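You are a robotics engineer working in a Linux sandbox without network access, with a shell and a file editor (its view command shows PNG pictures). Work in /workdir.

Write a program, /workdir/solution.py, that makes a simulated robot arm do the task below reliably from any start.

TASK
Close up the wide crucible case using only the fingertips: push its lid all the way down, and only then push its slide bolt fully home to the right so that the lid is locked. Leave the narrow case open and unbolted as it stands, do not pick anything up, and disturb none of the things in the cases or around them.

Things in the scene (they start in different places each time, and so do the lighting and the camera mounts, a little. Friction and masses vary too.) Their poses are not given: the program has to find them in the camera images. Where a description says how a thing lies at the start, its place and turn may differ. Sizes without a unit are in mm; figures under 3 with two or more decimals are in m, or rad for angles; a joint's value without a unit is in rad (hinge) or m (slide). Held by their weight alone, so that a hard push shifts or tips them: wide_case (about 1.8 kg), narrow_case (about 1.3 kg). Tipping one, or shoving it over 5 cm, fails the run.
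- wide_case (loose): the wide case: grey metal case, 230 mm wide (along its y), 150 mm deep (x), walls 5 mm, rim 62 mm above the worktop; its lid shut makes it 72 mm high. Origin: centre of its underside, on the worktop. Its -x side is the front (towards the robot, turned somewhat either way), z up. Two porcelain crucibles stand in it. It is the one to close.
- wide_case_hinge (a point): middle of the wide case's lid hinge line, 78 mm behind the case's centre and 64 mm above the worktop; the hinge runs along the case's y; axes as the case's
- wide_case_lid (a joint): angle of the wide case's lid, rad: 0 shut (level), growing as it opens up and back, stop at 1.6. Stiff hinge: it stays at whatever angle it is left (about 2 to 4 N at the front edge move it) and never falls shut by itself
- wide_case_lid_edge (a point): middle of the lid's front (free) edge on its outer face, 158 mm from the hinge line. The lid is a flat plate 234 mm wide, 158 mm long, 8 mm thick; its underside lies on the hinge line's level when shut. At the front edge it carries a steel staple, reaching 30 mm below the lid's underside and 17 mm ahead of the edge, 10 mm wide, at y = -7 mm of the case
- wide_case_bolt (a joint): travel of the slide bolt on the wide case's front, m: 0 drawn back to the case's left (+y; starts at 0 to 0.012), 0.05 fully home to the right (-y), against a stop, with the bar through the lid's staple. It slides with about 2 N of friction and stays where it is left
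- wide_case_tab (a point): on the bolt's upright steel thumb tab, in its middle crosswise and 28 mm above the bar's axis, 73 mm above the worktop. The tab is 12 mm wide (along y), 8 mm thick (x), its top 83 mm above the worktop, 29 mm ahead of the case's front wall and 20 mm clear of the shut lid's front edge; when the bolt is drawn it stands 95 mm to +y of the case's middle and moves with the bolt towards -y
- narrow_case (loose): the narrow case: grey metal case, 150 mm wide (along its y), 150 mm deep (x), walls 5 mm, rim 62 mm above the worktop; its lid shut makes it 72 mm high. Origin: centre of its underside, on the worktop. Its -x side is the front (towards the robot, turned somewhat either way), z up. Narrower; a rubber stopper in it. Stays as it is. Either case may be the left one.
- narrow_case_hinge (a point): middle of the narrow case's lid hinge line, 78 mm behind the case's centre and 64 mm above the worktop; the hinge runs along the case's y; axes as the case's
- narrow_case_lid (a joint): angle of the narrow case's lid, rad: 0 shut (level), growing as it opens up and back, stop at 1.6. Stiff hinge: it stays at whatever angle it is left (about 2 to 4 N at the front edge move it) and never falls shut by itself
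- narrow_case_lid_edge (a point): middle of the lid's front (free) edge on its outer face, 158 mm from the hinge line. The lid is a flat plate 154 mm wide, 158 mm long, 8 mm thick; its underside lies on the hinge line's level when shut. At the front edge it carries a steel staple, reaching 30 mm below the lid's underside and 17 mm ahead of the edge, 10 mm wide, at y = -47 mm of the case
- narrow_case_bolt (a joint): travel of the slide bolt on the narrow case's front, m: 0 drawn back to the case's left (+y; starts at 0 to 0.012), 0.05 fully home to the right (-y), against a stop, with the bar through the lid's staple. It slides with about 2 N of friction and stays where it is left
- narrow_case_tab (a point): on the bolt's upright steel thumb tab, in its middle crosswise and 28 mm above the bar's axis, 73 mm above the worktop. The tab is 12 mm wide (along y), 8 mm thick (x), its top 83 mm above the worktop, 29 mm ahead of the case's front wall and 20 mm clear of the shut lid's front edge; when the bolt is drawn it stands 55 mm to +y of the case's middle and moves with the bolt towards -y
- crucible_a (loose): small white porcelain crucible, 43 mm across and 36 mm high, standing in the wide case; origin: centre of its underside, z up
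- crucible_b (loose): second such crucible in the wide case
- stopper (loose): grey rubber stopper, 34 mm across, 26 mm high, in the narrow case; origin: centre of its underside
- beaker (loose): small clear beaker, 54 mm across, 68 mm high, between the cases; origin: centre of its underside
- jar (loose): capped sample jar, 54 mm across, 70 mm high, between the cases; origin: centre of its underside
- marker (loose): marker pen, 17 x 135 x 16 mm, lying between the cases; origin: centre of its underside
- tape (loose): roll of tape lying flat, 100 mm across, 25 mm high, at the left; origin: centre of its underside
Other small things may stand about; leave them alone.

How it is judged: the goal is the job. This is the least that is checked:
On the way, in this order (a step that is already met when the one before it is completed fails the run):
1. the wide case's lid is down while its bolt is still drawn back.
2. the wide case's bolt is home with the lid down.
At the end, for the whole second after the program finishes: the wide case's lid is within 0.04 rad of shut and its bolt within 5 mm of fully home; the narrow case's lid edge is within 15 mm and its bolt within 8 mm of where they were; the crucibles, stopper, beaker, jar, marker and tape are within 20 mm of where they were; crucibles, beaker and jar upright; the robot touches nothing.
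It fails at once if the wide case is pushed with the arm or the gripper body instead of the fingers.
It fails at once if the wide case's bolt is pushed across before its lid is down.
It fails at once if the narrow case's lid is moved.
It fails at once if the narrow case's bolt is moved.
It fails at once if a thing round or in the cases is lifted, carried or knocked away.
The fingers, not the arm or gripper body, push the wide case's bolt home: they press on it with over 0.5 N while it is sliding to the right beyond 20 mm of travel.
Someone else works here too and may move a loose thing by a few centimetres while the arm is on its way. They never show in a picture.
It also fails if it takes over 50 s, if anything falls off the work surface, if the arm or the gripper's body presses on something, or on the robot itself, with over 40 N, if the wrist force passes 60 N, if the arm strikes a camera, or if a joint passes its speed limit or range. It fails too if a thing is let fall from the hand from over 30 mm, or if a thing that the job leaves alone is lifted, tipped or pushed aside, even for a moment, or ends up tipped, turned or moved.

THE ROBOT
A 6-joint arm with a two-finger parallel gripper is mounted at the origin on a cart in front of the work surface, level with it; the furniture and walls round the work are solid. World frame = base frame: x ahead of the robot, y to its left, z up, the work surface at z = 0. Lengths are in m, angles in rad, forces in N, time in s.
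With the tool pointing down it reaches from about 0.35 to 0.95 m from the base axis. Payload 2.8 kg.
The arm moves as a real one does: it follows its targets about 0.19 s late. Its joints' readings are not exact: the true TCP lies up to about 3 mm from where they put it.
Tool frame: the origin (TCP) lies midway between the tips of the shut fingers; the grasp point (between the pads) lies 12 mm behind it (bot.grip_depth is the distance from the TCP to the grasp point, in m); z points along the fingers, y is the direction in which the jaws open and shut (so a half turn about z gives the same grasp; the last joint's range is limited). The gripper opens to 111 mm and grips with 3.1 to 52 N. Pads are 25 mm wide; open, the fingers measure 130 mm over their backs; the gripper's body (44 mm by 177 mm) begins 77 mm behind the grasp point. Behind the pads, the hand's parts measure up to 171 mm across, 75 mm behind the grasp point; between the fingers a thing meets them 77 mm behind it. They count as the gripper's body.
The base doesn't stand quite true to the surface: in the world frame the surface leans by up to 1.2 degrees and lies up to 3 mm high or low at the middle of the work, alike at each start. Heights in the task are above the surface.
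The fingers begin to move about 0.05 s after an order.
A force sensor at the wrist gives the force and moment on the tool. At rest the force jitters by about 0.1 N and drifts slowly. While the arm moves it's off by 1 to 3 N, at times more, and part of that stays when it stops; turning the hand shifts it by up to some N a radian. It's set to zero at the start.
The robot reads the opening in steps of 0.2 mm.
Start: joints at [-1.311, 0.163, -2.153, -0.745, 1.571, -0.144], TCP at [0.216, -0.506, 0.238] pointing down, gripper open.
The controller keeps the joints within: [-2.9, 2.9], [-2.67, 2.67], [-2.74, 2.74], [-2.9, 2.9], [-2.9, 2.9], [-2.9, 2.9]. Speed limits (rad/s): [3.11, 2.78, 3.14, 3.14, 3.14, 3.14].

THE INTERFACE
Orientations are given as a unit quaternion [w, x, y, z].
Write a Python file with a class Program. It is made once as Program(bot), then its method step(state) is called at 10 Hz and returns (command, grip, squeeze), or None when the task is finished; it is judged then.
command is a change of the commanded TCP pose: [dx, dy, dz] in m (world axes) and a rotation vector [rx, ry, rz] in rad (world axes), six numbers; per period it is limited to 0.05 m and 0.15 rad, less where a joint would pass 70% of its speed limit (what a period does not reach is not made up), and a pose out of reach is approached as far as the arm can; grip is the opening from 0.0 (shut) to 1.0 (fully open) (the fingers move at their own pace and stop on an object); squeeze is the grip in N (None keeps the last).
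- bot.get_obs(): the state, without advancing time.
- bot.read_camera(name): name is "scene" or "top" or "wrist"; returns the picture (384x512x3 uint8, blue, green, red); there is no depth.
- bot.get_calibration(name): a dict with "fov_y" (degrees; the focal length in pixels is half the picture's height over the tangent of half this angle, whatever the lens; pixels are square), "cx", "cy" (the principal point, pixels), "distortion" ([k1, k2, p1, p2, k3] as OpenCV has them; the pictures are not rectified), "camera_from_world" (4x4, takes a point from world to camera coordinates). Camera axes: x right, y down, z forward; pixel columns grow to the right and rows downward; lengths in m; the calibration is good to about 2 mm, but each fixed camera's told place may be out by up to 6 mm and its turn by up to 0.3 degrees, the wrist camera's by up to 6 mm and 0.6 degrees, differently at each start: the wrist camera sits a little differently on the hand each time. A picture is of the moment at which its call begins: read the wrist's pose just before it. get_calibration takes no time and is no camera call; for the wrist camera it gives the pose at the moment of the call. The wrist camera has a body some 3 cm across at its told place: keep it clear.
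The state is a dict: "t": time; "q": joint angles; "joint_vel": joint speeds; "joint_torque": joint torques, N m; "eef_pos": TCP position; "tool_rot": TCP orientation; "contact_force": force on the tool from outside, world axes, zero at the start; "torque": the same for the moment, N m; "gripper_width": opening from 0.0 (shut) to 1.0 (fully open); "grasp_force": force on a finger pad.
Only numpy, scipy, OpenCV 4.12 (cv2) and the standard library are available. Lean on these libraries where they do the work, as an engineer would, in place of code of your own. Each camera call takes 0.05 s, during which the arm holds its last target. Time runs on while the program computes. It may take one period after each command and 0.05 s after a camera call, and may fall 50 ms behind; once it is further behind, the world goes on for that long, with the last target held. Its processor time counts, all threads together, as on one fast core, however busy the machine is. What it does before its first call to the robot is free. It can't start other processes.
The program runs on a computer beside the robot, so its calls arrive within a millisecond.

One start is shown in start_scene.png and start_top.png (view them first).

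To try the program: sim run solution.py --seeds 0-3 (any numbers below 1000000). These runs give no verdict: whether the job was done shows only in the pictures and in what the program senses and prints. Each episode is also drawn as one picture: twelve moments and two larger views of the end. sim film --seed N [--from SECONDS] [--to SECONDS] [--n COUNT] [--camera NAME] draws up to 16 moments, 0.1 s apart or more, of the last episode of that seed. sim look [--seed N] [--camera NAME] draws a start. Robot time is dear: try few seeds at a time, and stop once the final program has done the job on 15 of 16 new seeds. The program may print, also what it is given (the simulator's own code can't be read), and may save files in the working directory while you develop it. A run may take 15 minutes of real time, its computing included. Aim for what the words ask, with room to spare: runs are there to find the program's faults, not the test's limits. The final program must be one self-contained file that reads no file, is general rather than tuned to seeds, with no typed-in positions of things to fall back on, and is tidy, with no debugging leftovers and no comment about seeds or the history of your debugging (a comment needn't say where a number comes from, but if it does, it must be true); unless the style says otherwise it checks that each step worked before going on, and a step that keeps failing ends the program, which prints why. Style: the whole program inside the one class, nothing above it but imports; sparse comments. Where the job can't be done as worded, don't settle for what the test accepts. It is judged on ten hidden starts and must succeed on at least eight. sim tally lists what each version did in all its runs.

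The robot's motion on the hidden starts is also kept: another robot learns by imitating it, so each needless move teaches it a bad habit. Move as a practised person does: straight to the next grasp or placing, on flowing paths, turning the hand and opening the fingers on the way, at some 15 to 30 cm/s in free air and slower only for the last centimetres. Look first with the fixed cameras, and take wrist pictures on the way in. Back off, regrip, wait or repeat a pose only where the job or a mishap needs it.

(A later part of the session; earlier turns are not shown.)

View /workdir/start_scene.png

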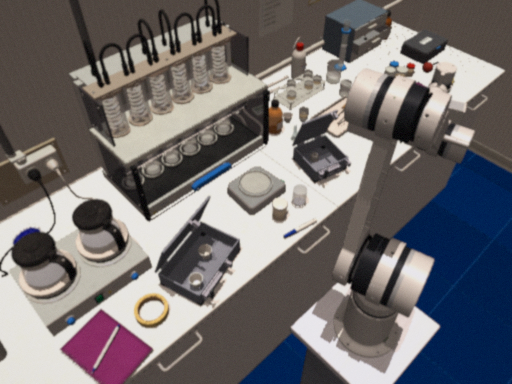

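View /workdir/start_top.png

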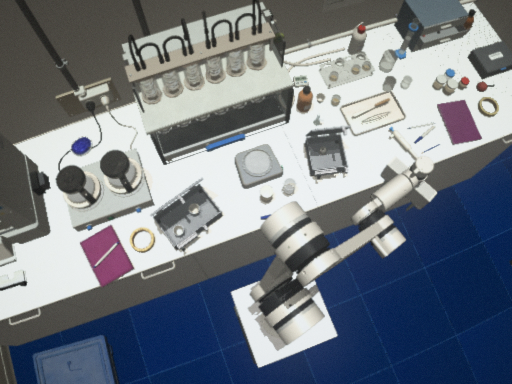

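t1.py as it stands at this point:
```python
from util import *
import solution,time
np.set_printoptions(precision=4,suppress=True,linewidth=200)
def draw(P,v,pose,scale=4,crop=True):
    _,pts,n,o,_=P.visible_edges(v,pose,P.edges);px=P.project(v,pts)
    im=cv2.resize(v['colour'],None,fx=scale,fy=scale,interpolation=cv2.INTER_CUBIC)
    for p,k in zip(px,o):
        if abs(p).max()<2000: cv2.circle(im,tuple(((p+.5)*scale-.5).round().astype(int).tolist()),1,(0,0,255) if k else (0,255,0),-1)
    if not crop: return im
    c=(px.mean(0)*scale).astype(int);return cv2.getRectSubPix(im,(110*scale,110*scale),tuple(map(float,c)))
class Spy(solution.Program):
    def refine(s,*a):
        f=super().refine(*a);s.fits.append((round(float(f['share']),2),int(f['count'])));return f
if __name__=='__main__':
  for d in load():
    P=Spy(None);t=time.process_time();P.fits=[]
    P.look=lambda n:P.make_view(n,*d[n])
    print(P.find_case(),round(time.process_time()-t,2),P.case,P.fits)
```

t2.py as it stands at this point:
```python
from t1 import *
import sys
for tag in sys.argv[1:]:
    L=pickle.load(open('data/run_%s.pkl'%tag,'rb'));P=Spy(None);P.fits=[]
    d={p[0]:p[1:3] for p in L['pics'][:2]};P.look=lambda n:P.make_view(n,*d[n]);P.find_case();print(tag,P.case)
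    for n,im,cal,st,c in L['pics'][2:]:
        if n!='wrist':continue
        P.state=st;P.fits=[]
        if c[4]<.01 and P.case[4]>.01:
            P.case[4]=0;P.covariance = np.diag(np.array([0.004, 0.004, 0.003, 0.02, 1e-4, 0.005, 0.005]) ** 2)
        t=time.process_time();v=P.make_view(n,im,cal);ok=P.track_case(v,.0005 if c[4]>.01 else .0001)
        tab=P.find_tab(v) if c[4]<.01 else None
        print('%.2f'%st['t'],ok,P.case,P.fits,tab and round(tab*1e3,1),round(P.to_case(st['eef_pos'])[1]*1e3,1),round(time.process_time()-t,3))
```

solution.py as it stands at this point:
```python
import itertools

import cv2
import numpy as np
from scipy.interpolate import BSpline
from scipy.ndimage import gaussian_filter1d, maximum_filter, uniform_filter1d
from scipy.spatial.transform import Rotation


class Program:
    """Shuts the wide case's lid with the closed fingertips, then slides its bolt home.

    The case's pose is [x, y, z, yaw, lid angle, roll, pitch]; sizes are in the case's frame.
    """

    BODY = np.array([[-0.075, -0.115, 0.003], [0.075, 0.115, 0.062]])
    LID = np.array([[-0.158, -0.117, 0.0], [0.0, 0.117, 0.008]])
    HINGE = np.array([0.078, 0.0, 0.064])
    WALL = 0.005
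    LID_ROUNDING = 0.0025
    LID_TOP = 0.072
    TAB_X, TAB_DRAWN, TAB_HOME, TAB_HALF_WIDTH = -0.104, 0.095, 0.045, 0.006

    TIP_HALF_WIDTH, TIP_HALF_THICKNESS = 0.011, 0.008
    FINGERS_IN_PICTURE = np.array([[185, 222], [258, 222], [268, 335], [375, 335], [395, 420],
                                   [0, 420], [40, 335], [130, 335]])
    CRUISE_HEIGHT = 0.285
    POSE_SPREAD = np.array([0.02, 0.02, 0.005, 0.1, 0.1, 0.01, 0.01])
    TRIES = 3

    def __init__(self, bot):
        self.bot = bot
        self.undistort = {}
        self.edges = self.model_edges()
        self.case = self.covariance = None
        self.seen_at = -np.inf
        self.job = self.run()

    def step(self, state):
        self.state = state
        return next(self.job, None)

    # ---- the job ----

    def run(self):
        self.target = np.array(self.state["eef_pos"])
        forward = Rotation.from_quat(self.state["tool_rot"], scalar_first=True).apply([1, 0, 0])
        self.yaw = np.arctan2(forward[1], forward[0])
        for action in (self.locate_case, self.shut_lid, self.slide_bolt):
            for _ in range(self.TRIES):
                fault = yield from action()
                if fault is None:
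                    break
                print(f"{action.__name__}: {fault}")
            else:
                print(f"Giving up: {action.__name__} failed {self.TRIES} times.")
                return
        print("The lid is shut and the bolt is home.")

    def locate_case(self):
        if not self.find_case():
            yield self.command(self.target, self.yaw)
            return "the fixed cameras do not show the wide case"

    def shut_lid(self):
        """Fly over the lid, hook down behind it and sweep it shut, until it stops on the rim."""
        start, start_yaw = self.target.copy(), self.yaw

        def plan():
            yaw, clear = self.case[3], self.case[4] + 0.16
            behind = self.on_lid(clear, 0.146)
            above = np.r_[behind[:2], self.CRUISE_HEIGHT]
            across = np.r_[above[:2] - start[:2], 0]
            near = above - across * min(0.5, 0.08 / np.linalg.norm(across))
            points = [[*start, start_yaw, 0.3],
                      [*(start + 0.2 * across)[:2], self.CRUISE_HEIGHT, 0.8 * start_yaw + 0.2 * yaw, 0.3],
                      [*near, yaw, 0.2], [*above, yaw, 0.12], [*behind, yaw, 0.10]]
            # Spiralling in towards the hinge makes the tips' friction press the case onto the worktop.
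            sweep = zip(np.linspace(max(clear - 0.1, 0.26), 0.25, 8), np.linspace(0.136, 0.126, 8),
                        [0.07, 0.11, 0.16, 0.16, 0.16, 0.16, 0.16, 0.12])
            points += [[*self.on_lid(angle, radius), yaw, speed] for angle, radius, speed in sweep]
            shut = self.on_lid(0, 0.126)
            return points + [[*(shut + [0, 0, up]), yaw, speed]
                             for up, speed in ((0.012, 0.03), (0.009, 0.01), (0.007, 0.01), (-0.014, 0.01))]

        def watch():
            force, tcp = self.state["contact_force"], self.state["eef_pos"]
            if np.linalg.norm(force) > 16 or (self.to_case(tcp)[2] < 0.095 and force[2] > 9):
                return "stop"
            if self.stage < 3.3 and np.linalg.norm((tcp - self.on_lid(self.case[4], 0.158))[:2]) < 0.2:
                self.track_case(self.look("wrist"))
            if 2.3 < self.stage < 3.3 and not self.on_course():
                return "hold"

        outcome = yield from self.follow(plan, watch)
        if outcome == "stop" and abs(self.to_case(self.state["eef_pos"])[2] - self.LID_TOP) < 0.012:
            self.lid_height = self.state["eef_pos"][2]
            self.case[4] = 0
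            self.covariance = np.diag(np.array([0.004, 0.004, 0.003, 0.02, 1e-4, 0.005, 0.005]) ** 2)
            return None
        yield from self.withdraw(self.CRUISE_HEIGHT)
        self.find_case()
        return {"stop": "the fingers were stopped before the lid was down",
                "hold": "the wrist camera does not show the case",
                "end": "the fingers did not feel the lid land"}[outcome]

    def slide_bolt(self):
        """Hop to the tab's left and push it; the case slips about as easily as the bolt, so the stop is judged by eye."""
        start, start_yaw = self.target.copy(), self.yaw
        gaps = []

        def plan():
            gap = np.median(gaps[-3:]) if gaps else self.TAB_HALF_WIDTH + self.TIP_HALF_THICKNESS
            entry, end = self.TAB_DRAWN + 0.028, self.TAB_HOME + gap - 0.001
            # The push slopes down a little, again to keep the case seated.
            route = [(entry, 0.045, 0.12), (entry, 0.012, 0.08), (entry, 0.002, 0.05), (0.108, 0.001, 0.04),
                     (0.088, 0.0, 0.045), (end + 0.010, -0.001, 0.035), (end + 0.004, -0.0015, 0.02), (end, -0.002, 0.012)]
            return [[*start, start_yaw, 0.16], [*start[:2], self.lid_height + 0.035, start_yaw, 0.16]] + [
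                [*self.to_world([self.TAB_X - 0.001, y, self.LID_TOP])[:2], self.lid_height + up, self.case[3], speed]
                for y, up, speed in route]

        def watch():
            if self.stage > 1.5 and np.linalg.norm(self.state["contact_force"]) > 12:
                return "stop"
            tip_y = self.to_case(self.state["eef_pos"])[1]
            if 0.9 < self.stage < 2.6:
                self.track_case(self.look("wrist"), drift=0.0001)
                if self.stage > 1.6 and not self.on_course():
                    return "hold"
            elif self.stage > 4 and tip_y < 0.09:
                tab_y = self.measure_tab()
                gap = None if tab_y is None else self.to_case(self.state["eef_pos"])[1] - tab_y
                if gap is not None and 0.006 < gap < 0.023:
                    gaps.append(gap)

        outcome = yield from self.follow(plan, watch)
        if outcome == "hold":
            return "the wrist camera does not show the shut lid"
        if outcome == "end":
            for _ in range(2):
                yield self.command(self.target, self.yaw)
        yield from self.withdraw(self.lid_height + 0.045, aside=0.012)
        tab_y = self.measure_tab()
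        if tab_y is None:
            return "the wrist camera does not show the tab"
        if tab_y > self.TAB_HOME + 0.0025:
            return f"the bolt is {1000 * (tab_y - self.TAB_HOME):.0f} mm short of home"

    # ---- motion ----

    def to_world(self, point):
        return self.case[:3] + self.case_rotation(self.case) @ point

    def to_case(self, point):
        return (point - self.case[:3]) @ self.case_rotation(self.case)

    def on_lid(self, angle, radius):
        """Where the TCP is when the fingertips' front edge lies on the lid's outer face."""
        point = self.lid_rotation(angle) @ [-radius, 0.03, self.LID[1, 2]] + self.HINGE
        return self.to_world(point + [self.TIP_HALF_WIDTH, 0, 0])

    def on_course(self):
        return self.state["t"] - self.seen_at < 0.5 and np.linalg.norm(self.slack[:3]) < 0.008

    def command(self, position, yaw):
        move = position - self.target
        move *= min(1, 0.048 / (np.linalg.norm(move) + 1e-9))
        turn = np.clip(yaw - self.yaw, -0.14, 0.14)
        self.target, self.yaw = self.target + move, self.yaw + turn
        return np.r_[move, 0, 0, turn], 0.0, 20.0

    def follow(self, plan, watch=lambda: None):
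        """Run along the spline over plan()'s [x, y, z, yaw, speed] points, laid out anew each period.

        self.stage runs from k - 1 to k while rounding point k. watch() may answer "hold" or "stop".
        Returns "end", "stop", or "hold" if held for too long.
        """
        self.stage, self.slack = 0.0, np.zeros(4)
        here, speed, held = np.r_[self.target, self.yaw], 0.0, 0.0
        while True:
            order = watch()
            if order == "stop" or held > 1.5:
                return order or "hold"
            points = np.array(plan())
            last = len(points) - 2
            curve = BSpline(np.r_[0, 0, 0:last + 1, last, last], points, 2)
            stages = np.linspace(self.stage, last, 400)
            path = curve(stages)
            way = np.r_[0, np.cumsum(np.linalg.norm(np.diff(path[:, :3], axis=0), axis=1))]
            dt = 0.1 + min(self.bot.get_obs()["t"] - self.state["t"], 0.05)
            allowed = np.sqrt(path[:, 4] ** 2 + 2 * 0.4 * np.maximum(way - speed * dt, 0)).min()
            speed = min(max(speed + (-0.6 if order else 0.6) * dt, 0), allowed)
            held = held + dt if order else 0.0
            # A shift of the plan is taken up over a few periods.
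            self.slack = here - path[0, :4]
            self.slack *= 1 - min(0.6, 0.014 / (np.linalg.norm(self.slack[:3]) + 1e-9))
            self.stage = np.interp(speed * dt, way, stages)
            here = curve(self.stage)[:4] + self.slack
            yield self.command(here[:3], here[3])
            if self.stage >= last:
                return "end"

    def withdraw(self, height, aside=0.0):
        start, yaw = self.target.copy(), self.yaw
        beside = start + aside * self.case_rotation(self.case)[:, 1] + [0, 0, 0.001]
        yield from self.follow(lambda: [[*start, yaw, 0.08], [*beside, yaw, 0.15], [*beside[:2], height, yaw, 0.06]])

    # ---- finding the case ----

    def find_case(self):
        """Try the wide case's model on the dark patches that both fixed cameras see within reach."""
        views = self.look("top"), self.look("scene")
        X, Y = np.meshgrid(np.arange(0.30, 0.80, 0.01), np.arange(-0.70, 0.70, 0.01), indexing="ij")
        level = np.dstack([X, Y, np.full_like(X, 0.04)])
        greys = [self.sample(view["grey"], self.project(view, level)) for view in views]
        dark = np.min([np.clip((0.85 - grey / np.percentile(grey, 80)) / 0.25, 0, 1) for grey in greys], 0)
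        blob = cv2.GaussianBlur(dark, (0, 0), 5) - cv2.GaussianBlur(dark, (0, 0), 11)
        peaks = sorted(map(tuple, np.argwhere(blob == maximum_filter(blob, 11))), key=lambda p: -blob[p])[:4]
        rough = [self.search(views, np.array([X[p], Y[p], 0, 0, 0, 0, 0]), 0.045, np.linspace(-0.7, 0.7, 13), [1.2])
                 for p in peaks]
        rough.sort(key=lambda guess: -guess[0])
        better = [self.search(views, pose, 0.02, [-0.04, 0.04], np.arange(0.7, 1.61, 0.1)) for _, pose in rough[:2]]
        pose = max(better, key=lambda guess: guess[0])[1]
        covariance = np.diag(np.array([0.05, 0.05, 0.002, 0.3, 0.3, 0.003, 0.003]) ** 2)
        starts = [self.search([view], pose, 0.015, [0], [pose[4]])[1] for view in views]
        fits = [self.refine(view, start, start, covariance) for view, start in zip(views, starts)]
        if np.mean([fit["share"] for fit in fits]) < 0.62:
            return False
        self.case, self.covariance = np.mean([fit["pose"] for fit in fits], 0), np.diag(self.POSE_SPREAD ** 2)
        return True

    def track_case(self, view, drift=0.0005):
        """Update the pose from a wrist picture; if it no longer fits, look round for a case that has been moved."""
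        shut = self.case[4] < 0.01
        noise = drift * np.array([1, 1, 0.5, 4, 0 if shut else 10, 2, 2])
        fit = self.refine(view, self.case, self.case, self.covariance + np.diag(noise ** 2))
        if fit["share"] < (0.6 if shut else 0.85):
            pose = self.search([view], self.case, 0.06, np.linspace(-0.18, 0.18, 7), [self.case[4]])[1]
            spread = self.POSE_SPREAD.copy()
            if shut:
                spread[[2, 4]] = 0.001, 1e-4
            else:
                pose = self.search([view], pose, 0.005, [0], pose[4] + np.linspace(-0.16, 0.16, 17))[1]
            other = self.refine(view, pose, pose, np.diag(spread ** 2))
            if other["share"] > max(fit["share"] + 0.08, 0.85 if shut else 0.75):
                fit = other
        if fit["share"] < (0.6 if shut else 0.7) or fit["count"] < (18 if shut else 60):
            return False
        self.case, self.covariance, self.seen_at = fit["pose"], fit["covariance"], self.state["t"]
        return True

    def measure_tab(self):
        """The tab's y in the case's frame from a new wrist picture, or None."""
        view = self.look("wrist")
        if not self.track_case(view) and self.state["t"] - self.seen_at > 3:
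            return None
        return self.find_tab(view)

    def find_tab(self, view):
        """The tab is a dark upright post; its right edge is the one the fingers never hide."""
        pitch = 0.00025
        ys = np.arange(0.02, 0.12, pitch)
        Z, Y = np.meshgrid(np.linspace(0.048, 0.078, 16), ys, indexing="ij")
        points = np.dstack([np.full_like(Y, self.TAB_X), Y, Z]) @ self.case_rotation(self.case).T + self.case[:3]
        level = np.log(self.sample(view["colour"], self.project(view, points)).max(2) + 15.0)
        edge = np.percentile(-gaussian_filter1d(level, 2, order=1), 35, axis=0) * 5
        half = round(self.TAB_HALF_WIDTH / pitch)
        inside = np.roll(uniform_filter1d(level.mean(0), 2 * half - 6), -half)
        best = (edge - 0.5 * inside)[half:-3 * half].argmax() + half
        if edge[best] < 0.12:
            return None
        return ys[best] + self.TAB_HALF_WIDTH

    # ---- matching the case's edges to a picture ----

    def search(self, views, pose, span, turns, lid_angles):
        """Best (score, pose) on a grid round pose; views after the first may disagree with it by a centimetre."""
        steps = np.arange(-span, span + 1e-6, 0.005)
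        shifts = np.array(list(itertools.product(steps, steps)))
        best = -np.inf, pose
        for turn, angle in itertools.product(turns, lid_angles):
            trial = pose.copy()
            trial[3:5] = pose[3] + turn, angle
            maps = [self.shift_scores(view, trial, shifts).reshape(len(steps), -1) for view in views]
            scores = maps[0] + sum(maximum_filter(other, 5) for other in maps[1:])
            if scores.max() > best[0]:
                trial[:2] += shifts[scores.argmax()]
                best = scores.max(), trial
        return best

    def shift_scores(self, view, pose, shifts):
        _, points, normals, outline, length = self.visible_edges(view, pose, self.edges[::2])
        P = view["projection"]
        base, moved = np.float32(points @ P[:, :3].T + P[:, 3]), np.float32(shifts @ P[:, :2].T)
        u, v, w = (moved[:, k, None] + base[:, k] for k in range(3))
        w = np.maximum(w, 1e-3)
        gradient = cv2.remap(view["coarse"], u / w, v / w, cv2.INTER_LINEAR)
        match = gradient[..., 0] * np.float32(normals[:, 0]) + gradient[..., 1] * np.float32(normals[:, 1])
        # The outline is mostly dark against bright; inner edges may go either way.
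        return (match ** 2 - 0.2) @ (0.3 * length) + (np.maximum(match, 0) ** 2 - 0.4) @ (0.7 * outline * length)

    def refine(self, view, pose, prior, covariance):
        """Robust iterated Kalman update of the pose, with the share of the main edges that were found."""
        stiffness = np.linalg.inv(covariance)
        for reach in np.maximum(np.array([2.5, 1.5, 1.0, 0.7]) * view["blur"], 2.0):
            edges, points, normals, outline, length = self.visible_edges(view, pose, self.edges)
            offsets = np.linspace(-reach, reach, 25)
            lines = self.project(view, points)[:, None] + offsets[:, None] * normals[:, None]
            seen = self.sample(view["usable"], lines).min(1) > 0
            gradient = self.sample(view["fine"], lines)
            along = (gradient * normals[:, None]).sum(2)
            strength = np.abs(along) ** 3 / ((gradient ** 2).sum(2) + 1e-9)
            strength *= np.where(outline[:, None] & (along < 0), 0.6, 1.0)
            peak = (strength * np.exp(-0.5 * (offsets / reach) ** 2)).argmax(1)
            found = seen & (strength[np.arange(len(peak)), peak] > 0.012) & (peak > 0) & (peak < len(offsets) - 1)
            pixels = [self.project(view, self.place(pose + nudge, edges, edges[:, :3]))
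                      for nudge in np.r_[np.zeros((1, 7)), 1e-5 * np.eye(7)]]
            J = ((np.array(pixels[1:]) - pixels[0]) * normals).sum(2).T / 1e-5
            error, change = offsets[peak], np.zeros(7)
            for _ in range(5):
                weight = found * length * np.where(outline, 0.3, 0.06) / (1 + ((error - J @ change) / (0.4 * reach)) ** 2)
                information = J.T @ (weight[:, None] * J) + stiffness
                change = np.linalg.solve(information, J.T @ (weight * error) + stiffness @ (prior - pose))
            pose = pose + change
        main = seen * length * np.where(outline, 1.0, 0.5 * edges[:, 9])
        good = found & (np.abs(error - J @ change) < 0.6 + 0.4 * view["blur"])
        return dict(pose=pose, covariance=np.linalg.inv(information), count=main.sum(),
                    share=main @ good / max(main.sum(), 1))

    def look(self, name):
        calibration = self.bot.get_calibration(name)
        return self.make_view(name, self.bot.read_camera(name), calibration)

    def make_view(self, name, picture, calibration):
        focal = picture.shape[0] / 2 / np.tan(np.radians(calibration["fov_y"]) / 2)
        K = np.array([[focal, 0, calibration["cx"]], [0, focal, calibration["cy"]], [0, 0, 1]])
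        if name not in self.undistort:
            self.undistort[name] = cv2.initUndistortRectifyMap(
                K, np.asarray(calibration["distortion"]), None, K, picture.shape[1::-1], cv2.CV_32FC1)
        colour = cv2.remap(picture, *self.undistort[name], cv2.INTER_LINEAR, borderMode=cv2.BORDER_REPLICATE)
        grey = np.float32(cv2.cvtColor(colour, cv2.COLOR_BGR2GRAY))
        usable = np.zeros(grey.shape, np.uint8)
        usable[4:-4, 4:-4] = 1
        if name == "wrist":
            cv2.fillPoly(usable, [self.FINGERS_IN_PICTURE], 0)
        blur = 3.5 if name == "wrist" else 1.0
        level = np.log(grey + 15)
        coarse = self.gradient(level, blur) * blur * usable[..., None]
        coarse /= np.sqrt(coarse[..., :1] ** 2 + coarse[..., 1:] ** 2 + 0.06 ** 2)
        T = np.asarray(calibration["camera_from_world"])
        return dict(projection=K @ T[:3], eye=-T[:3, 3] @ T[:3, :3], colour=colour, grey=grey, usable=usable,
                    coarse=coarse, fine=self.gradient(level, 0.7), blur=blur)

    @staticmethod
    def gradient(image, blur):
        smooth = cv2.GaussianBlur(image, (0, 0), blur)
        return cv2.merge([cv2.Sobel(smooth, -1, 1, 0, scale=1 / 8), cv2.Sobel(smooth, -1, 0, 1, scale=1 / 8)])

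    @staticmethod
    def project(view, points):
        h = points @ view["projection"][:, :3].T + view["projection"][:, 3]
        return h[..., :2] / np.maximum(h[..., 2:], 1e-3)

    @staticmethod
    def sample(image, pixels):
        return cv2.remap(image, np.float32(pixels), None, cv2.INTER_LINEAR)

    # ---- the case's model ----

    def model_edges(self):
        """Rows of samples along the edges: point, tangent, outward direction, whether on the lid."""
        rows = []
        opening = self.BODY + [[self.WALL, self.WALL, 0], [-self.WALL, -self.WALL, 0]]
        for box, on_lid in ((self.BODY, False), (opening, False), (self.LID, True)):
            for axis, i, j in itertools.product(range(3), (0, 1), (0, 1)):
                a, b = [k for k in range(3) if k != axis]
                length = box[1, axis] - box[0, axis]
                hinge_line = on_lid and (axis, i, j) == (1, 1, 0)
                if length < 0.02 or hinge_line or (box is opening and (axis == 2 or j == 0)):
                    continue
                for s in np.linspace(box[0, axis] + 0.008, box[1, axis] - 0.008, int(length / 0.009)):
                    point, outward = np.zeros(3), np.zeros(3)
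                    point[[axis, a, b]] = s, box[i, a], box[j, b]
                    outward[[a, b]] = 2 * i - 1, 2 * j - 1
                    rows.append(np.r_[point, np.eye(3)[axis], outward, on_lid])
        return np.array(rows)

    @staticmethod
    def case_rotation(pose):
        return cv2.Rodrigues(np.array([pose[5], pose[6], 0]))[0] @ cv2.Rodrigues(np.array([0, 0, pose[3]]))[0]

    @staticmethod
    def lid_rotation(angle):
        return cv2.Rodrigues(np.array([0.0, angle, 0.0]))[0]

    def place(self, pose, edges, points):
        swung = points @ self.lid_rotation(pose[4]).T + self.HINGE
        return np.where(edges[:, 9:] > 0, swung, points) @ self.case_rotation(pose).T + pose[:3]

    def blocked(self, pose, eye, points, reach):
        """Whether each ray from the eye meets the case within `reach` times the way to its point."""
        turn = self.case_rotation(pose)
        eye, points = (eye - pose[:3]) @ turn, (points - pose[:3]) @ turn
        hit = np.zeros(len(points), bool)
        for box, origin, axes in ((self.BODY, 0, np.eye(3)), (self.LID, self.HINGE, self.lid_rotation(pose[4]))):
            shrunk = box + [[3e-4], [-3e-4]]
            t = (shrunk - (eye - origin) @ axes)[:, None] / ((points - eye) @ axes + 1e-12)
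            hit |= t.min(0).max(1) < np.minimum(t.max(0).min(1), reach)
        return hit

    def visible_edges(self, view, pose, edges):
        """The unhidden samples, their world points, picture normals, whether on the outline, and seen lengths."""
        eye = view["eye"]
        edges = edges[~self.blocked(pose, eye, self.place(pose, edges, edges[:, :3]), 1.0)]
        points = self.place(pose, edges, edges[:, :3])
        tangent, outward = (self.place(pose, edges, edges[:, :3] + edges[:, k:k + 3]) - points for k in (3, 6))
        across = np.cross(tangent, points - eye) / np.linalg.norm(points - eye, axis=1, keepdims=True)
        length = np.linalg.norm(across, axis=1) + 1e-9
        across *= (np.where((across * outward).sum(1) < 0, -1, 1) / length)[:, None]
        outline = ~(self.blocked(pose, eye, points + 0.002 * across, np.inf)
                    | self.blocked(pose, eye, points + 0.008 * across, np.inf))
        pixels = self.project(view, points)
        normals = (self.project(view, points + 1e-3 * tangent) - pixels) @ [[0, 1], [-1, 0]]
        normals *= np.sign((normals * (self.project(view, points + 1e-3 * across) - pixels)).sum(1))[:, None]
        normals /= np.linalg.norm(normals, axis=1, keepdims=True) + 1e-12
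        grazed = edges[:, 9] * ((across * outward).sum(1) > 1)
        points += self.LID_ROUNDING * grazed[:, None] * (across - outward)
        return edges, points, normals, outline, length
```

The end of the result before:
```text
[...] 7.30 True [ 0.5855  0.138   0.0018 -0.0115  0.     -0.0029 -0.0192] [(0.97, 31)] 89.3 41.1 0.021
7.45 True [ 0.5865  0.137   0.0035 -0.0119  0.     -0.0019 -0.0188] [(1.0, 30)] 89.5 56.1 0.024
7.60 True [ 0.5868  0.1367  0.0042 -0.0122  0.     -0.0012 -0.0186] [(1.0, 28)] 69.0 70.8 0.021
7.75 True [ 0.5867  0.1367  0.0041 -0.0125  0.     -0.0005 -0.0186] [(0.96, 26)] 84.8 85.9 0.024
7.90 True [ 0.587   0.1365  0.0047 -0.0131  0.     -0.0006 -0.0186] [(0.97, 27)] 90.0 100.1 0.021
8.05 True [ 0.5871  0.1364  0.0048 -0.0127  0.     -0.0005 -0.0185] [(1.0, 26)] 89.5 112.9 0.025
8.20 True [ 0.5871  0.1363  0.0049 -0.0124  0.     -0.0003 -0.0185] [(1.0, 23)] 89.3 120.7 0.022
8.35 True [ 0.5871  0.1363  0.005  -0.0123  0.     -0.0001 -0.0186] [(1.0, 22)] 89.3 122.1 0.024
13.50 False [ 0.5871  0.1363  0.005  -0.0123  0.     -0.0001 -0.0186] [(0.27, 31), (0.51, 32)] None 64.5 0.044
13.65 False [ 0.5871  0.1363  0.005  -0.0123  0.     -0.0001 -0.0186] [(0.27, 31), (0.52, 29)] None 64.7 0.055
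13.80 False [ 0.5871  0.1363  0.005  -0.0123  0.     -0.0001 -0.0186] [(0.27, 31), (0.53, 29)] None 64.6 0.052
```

```bash
cd /workdir; cat > t3.py <<'E'
from t1 import *
o=[]
for tag,ts,p in (('2808',(1.44,1.89),[.4905,-.395,0,.178,1.235,0,0]),('9155',(3.15,3.6),[.587,.1363,0,-.012,1.25,0,0])):
    L=pickle.load(open('data/run_%s.pkl'%tag,'rb'));P=Spy(None);P.fits=[];row=[]
    for n,im,cal,st,c in L['pics'][2:]:
        if min(abs(st['t']-t) for t in ts)<.03:
            v=P.make_view(n,im,cal);p=np.array(p)
            f=P.refine(v,p,p,np.diag(np.array([.02,.02,.02,.1,.1,1e-4,1e-4])**2));f=P.refine(v,f['pose'],p,np.diag(np.array([.02,.02,.02,.1,.1,1e-4,1e-4])**2));print(f['pose'],f['share'])
            ed,pts,nm,out,ln=P.visible_edges(v,f['pose'],P.edges)
            offs=np.linspace(-6,6,49);lines=P.project(v,pts)[:,None]+offs[:,None]*nm[:,None]
            al=(P.sample(v['fine'],lines)*nm[:,None]).sum(2);seen=P.sample(v['usable'],lines).min(1)>0
            key=np.c_[ed[:,:3]*(1-ed[:,3:6])*1e3,ed[:,9]].round().astype(int)
            for k in np.unique(key,axis=0):
                m=(key==k).all(1)&seen
                if m.sum()>3:
                    a=np.median(al[m],0);print('  ',k,m.sum(),round(out[m].mean(),1),'pos',offs[a.argmax()],a.max().round(2),'neg',offs[a.argmin()],a.min().round(2))
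            row.append(draw(P,v,f['pose'],2,False)[:560])
    o.append(np.hstack(row))
cv2.imwrite('m0.png',np.vstack(o))
E
python3 t3.py
```

View /workdir/m0.png

```text
[ 0.4926 -0.3941 -0.0098  0.1776  1.2296 -0.     -0.    ] 0.9937464083734224
   [-158    0    0    1] 17 0.3 pos 3.0 0.0 neg -0.5 -0.1
   [-158    0    8    1] 15 0.0 pos 6.0 0.04 neg -0.25 -0.08
   [-75   0  62   0] 25 1.0 pos -0.25 0.14 neg -6.0 -0.03
   [-70   0  62   0] 24 0.0 pos 5.0 0.14 neg -3.0 -0.13
   [   0 -115   62    0] 11 1.0 pos -4.75 0.12 neg 5.5 -0.0
   [   0 -110   62    0] 11 0.0 pos 0.25 0.12 neg -6.0 0.0
   [0 0 8 1] 7 1.0 pos -0.75 0.14 neg 5.5 -0.0
   [  0 110  62   0] 13 0.0 pos 4.75 0.16 neg -6.0 -0.0
   [  0 115  62   0] 13 1.0 pos 0.0 0.16 neg -5.0 0.0
   [  0 117   8   1] 11 1.0 pos 0.75 0.2 neg -5.75 -0.01
[ 0.4881 -0.3955 -0.0009  0.1794  1.2401  0.     -0.    ] 0.9899194387928449
   [-158    0    0    1] 26 0.4 pos 1.0 0.04 neg -2.0 -0.02
   [-158    0    8    1] 26 0.0 pos -6.0 0.01 neg 1.0 -0.08
   [-75   0  62   0] 14 1.0 pos -4.25 0.13 neg 6.0 -0.0
   [-70   0  62   0] 14 0.0 pos 0.25 0.13 neg -6.0 0.0
   [   0 -117    8    1] 17 1.0 pos 0.0 0.16 neg 6.0 0.0
   [   0 -115   62    0] 6 1.0 pos -5.0 0.13 neg 4.25 0.0
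   [   0 -110   62    0] 5 0.0 pos -0.25 0.13 neg -4.75 0.01
   [0 0 8 1] 26 1.0 pos -0.5 0.17 neg 6.0 0.0
   [  0 110  62   0] 5 0.0 pos 5.25 0.17 neg -4.75 -0.0
   [  0 115  62   0] 6 1.0 pos -0.25 0.16 neg 6.0 -0.0
   [  0 117   8   1] 17 1.0 pos 0.0 0.2 neg -5.5 -0.0
[ 0.5872  0.1369 -0.0088 -0.0148  1.2525  0.     -0.    ] 0.9917875542746044
   [-158    0    0    1] 18 0.1 pos 1.25 0.05 neg -1.25 -0.03
   [-158    0    8    1] 18 0.0 pos -6.0 0.01 neg 1.0 -0.11
   [ -75 -115    0    0] 6 1.0 pos -4.5 0.26 neg 6.0 0.0
   [-75   0  62   0] 15 1.0 pos -0.25 0.25 neg -5.25 -0.0
   [-70   0  62   0] 15 0.0 pos 4.25 0.25 neg -1.0 -0.0
   [   0 -117    0    1] 17 1.0 pos 0.5 0.12 neg -2.75 -0.04
   [   0 -117    8    1] 17 1.0 pos 0.25 0.12 neg -3.0 -0.03
   [   0 -115    3    0] 7 1.0 pos 2.0 0.02 neg -1.0 -0.08
   [   0 -115   62    0] 8 1.0 pos 1.5 0.03 neg -0.5 -0.08
   [   0 -110   62    0] 8 0.0 pos 1.0 0.02 neg 4.0 -0.08
   [0 0 8 1] 26 1.0 pos -0.75 0.22 neg -6.0 -0.0
   [  0 110  62   0] 8 0.0 pos 5.0 0.25 neg 0.0 -0.0
   [  0 115  62   0] 8 1.0 pos 0.25 0.25 neg -6.0 -0.0
[ 0.5895  0.1358 -0.0015 -0.0053  1.2355  0.     -0.    ] 0.8767769108232273
   [-158    0    0    1] 20 0.5 pos 0.5 0.13 neg -3.0 -0.01
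   [-158    0    8    1] 26 0.0 pos -5.75 0.01 neg 1.0 -0.1
   [-75   0  62   0] 14 1.0 pos -0.5 0.23 neg -6.0 0.0
   [-70   0  62   0] 12 0.0 pos 3.75 0.23 neg -2.0 -0.0
   [   0 -117    8    1] 17 1.0 pos 0.5 0.09 neg -6.0 -0.0
   [   0 -115   62    0] 5 1.0 pos -5.0 0.14 neg -1.0 -0.05
   [   0 -110   62    0] 4 0.0 pos 0.0 0.14 neg 3.5 -0.03
   [0 0 8 1] 26 1.0 pos -0.5 0.12 neg 5.75 -0.0
   [  0 110  62   0] 4 0.0 pos 1.75 0.25 neg -4.75 -0.01
   [  0 115  62   0] 5 1.0 pos -2.75 0.25 neg 6.0 0.0
   [  0 117   8   1] 16 1.0 pos 0.0 0.08 neg 5.25 -0.0
```

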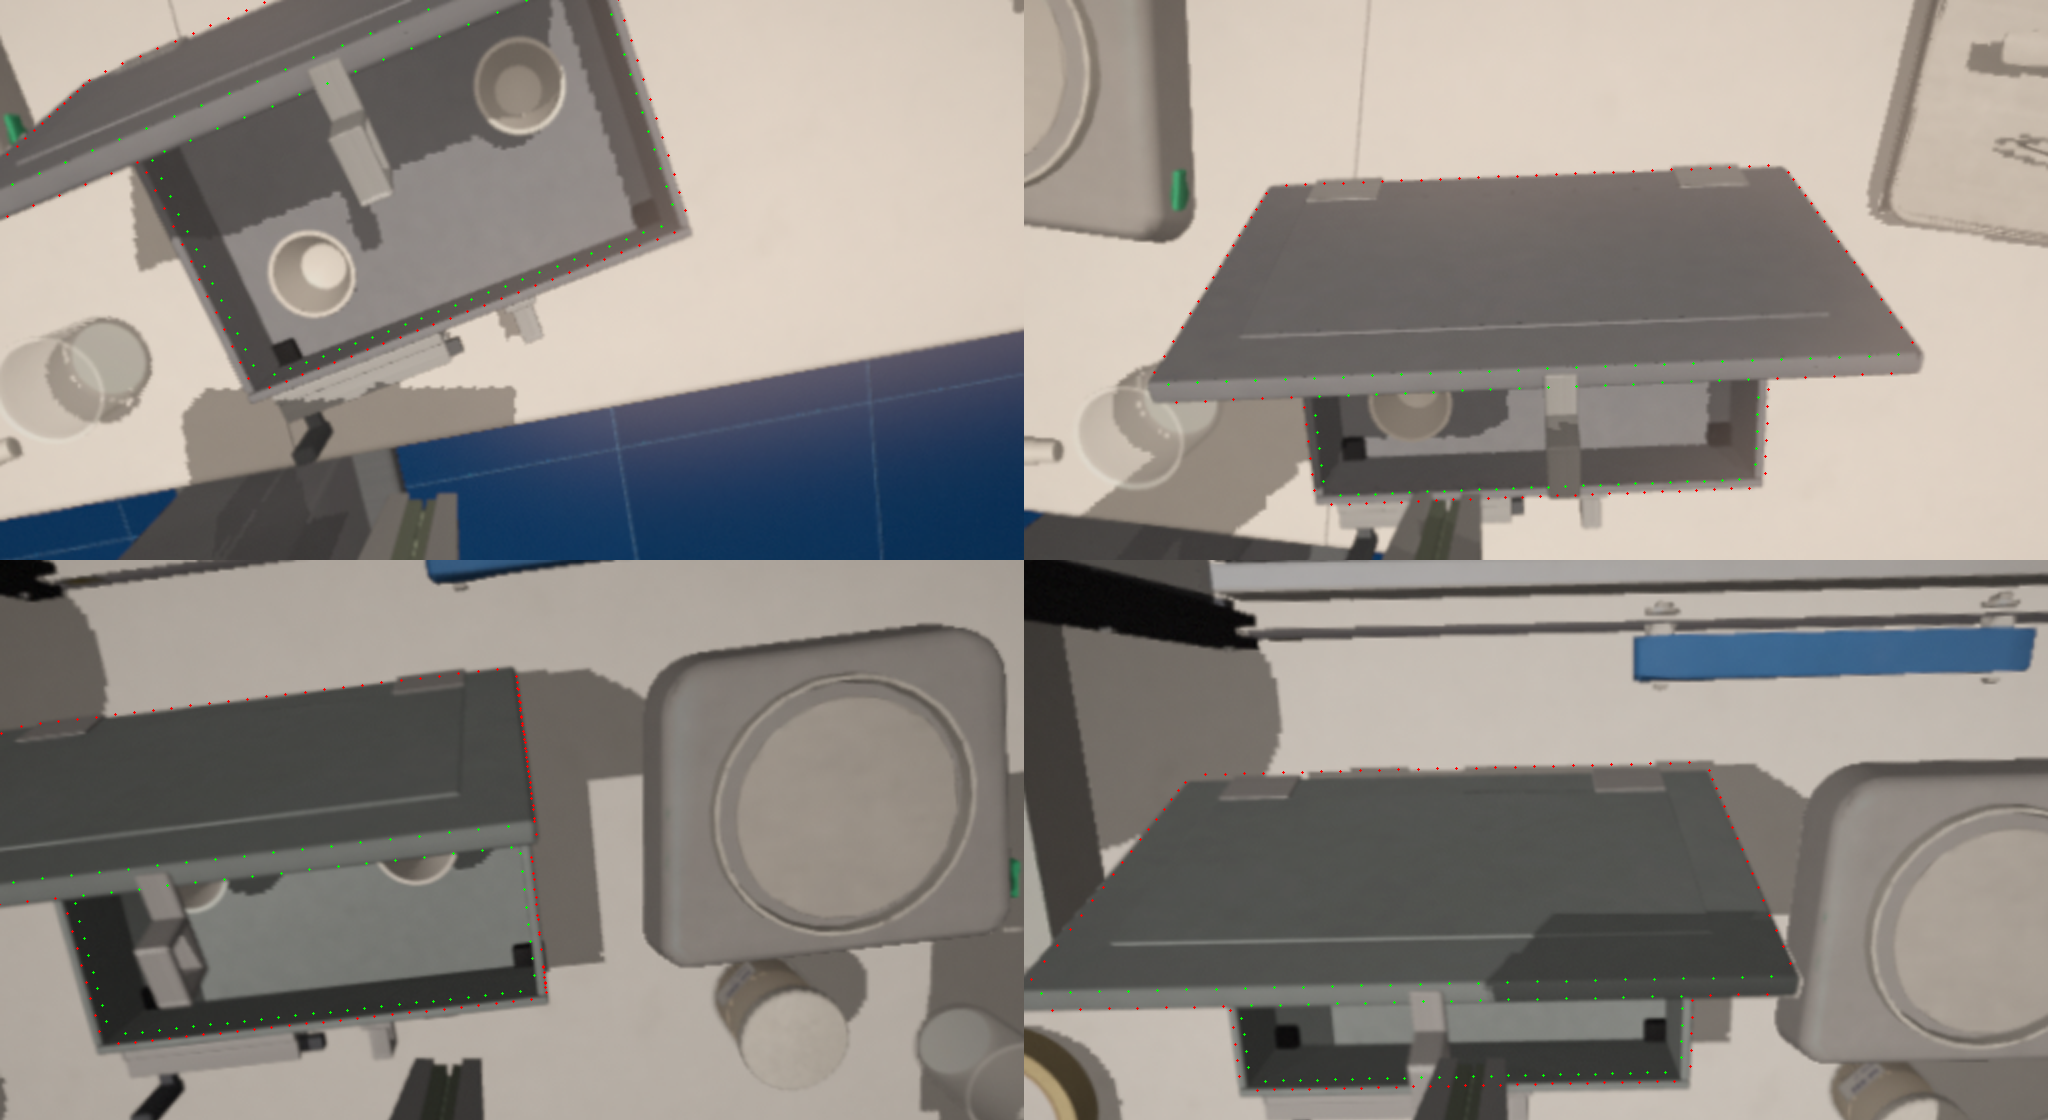

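```bash
cd /workdir; python3 - <<'E'
s=open('solution.py').read()
s=s.replace('''point, tangent, outward direction, whether on the lid."""''','''point, tangent, outward direction, whether on the lid, way across the rim."""''')
s=s.replace('''                    rows.append(np.r_[point, np.eye(3)[axis], outward, on_lid])
''','''                    on_rim = not on_lid and axis < 2 and j == 1
                    twin = on_rim * outward * [1, 1, 0] * (self.WALL if box is opening else -self.WALL)
                    rows.append(np.r_[point, np.eye(3)[axis], outward, on_lid, twin])
''')
s=s.replace("edges[:, 9:] > 0","edges[:, 9:10] > 0")
a=s.index("            lines = self.project(view, points)[:, None]");b=s.index("            peak = (strength")
s=s[:a]+'''            # The rim's two edges are matched as a pair, or one would be taken for the other.
            strength, seen = 0.0, True
            for side in (points, points + edges[:, 10:] @ self.case_rotation(pose).T):
                lines = self.project(view, side)[:, None] + offsets[:, None] * normals[:, None]
                seen &= self.sample(view["usable"], lines).min(1) > 0
                gradient = self.sample(view["fine"], lines)
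                along = (gradient * normals[:, None]).sum(2)
                weak = np.where(outline[:, None] & (along < 0), 0.6, 1.0)
                strength += np.sqrt(weak * np.abs(along) ** 3 / ((gradient ** 2).sum(2) + 1e-9)) / 2
            strength **= 2
'''+s[b:]
a=s.index('        if fit["share"] < (0.6 if shut else 0.85)');b=s.index('        if fit["share"] < (0.6 if shut else 0.7)')
s=s[:a]+'''        for span, turn in ((0.015, 0.06), (0.06, 0.18)):
            if fit["share"] > (0.7 if shut else 0.88):
                break
            pose = self.search([view], self.case, span, np.arange(-turn, turn + 0.01, 0.06), [self.case[4]])[1]
            spread = self.POSE_SPREAD.copy()
            if shut:
                spread[[2, 4, 5, 6]] = 0.001, 1e-4, 0.002, 0.002
            else:
                pose[[2, 5, 6]] = 0
                pose = self.search([view], pose, 0.005, [0], pose[4] + np.linspace(-0.15, 0.15, 11))[1]
            other = self.refine(view, pose, pose, np.diag(spread ** 2))
            if other["share"] > max(fit["share"] + 0.06, 0.85 if shut else 0.75):
                fit = other
'''+s[b:]
open('solution.py','w').write(s)
E
cat > t4.py <<'E'
# replay with a jump injected into the estimate before each picture
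from t1 import *
import sys
rng=np.random.default_rng(0);res={0:[],1:[]}
for tag in sys.argv[1:]:
    L=pickle.load(open('data/run_%s.pkl'%tag,'rb'));P=Spy(None);P.fits=[]
    d={p[0]:p[1:3] for p in L['pics'][:2]};P.look=lambda n:P.make_view(n,*d[n]);P.find_case()
    for n,im,cal,st,c in L['pics'][2:]:
        if n!='wrist':continue
        P.state=st;shut=int(c[4]<.01)
        if shut and P.case[4]>.01:
            P.case[4]=0;P.covariance = np.diag(np.array([0.004, 0.004, 0.003, 0.02, 1e-4, 0.005, 0.005]) ** 2)
        v=P.make_view(n,im,cal);before=P.case.copy(),P.covariance.copy()
        ok=P.track_case(v);good=P.case.copy(),P.covariance.copy()
        for k in range(2*ok):
            a=rng.uniform(0,7);r=rng.uniform(.008,.02 if shut else .05)
            P.case=before[0]+[r*np.cos(a),r*np.sin(a),0,rng.uniform(-.1,.1),0,0,0];P.covariance=before[1].copy();P.fits=[]
            o=P.track_case(v);ref=(lambda p:P.place(p,np.ones((1,13)),np.array([[-.158,.06,0]]))[0])
            e=np.linalg.norm(ref(P.case)-ref(good[0]));res[shut].append((o,e))
            if o and e>.006: print(tag,round(st['t'],2),shut,round(e,4),P.fits,P.case-good[0])
        P.case,P.covariance=good
for k,r in res.items():
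    r=np.array(r);print('shut' if k else 'open',len(r),'rejected',(r[:,0]==0).sum(),'wrong',((r[:,0]>0)&(r[:,1]>.006)).sum())
E
export OMP_NUM_THREADS=1; python3 t2.py 2808 9155; python3 t4.py 2808 9155
```

```text
2808 [ 0.4906 -0.3847 -0.0002  0.1802  1.2322  0.0002  0.0001]
1.14 True [ 0.4902 -0.3929  0.      0.1679  1.2322  0.0023 -0.0107] [(0.97, 67)] None -23.3 0.024
1.29 False [ 0.4902 -0.3929  0.      0.1679  1.2322  0.0023 -0.0107] [(0.99, 59)] None -13.2 0.022
1.44 True [ 0.4898 -0.3933 -0.0004  0.1723  1.2495  0.0036 -0.0101] [(0.98, 78)] None -5.1 0.02
1.59 True [ 0.4891 -0.3936 -0.0008  0.175   1.2507  0.0094 -0.008 ] [(0.99, 105)] None 3.1 0.02
1.74 True [ 0.4887 -0.3942 -0.0008  0.1755  1.2499  0.0102 -0.0067] [(1.0, 102)] None 10.8 0.018
1.89 True [ 0.4884 -0.3945 -0.0008  0.1759  1.2492  0.0101 -0.0061] [(0.99, 99)] None 17.8 0.024
2.04 True [ 0.4884 -0.3948 -0.0007  0.1759  1.2488  0.0096 -0.0056] [(0.98, 90)] None 23.7 0.018
2.19 True [ 0.4887 -0.395  -0.0006  0.1752  1.2449  0.009  -0.0038] [(0.92, 85)] None 29.5 0.019
2.34 True [ 0.489  -0.3949 -0.0005  0.1744  1.2405  0.0086 -0.002 ] [(0.95, 110)] None 29.5 0.019
5.69 True [ 0.4891 -0.3946 -0.0004  0.1764  0.      0.0093 -0.0012] [(1.0, 31)] 93.3 43.1 0.016
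5.84 True [ 0.4893 -0.3947 -0.0002  0.1766  0.      0.0094 -0.001 ] [(1.0, 30)] 93.8 56.1 0.018
5.99 True [ 0.4893 -0.3947 -0.0002  0.1768  0.      0.0094 -0.0009] [(1.0, 26)] 87.8 73.3 0.019
6.14 True [ 0.4893 -0.3947 -0.0001  0.1764  0.      0.0094 -0.0007] [(1.0, 24)] 100.5 88.4 0.019
6.29 True [ 0.4891 -0.3946 -0.0004  0.1769  0.      0.0092 -0.0006] [(1.0, 27)] 94.3 102.5 0.017
6.44 True [ 0.4892 -0.3946 -0.0003  0.1769  0.      0.0089 -0.0004] [(0.96, 24)] 94.0 114.5 0.018
6.59 True [ 0.4893 -0.3946 -0.0003  0.1768  0.      0.0088 -0.0004] [(1.0, 23)] 93.8 119.9 0.018
6.74 True [ 0.4893 -0.3946 -0.0003  0.1767  0.      0.0088 -0.0005] [(0.96, 22)] 93.5 122.1 0.019
11.89 True [ 0.492  -0.3985 -0.0003  0.2309  0.      0.0088 -0.0004] [(0.19, 31), (1.0, 31)] 44.8 76.8 0.035
12.04 True [ 0.492  -0.3985 -0.0003  0.2309  0.      0.0088 -0.0004] [(1.0, 32)] 44.8 76.1 0.024
12.19 True [ 0.492  -0.3985 -0.0003  0.2309  0.      0.0088 -0.0004] [(1.0, 32)] 45.0 76.1 0.022
9155 [ 0.5935  0.1465 -0.0002 -0.0019  1.2322  0.0001 -0.0001]
2.85 True [ 0.5865  0.1453  0.0002 -0.0058  1.2662  0.0003  0.0006] [(0.93, 70)] None -144.5 0.029
3.00 True [ 0.5864  0.1367  0.0007 -0.0078  1.268   0.0008 -0.0001] [(0.71, 85), (0.99, 89)] None -111.0 0.05
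3.15 True [ 0.5864  0.1369  0.0006 -0.0088  1.2677  0.0027 -0.0006] [(0.98, 94)] None -88.6 0.022
3.30 True [ 0.5864  0.1367  0.0008 -0.0092  1.2682  0.0027 -0.002 ] [(0.99, 84)] None -67.6 0.018
3.45 True [ 0.5868  0.1366  0.001  -0.0086  1.266   0.0026 -0.0019] [(0.98, 88)] None -45.5 0.02
3.60 True [ 0.587   0.1364  0.0012 -0.0084  1.2647  0.0021 -0.0021] [(0.94, 94)] None -23.2 0.018
3.75 True [ 0.5869  0.1364  0.0014 -0.0086  1.266   0.0016 -0.0037] [(0.99, 90)] None -2.5 0.019
3.90 True [ 0.587   0.1363  0.0015 -0.009   1.2611  0.001  -0.0017] [(0.99, 87)] None 14.7 0.018
4.05 True [ 0.587   0.1361  0.0018 -0.0096  1.2571  0.0006 -0.0005] [(0.95, 109)] None 25.0 0.02
7.30 True [ 0.5855  0.1375  0.0027 -0.011   0.      0.0004 -0.0006] [(1.0, 31)] 89.5 41.9 0.017
7.45 True [ 0.5861  0.1369  0.0037 -0.0112  0.      0.0006 -0.0008] [(1.0, 30)] 89.8 56.5 0.025
7.60 True [ 0.5862  0.1366  0.0041 -0.0114  0.      0.001  -0.001 ] [(1.0, 28)] 69.5 71.1 0.017
7.75 True [ 0.5861  0.1367  0.004  -0.0116 -0.      0.0016 -0.0011] [(0.96, 26)] 84.8 86.2 0.02
7.90 True [ 0.5864  0.1365  0.0044 -0.0121  0.      0.0014 -0.0011] [(1.0, 27)] 90.3 100.3 0.02
8.05 True [ 0.5863  0.1365  0.0044 -0.0117  0.      0.0016 -0.0011] [(0.96, 26)] 89.8 113.1 0.022
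8.20 True [ 0.5863  0.1365  0.0045 -0.0115  0.      0.0018 -0.0011] [(1.0, 23)] 89.5 120.9 0.019
8.35 True [ 0.5863  0.1364  0.0045 -0.0114 -0.      0.002  -0.0013] [(1.0, 22)] 89.5 122.2 0.021
13.50 False [ 0.5863  0.1364  0.0045 -0.0114 -0.      0.002  -0.0013] [(0.24, 31), (0.82, 32), (0.51, 32)] None 64.7 0.051
13.65 False [ 0.5863  0.1364  0.0045 -0.0114 -0.      0.002  -0.0013] [(0.27, 31), (0.82, 32), (0.54, 32)] None 64.9 0.053
13.80 False [ 0.5863  0.1364  0.0045 -0.0114 -0.      0.002  -0.0013] [(0.27, 31), (0.79, 32), (0.54, 32)] None 64.9 0.053
2808 1.14 0 0.0223 [(0.31, 33), (0.37, 38), (0.85, 73)] [-0.0027 -0.002   0.0017 -0.0308 -0.1441 -0.001   0.0046]
2808 6.59 1 0.0106 [(0.3, 23), (0.85, 25)] [-0.0083  0.0067 -0.      0.003  -0.      0.     -0.0001]
2808 6.74 1 0.0079 [(0.0, 27), (0.87, 23)] [-0.0013  0.0079  0.      0.0014 -0.     -0.      0.    ]
9155 2.85 0 0.0079 [(0.35, 66), (0.84, 77), (0.98, 73)] [-0.     -0.0079  0.0002 -0.0009  0.0014 -0.0003 -0.0007]
9155 2.85 0 0.008 [(0.14, 42), (0.41, 68), (0.99, 73)] [-0.     -0.0079  0.0002 -0.0009  0.0012  0.0002 -0.0006]
9155 13.5 1 0.0074 [(0.0, 30), (1.0, 31)] [ 0.0069  0.0001 -0.     -0.0097 -0.     -0.0001 -0.0001]
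9155 13.65 1 0.0075 [(0.28, 32), (1.0, 31)] [ 0.0069  0.0003  0.     -0.0098 -0.     -0.     -0.    ]
9155 13.65 1 0.0075 [(0.25, 31), (1.0, 31)] [ 0.0069  0.0003  0.     -0.0099 -0.     -0.     -0.    ]
9155 13.8 1 0.0076 [(0.21, 31), (1.0, 31)] [ 0.007   0.0002 -0.     -0.0105 -0.     -0.0001 -0.    ]
9155 13.8 1 0.0076 [(0.18, 33), (0.76, 32), (1.0, 31)] [ 0.007   0.0002 -0.     -0.0103 -0.     -0.0001 -0.    ]
open 34 rejected 0 wrong 3
shut 44 rejected 9 wrong 7
```

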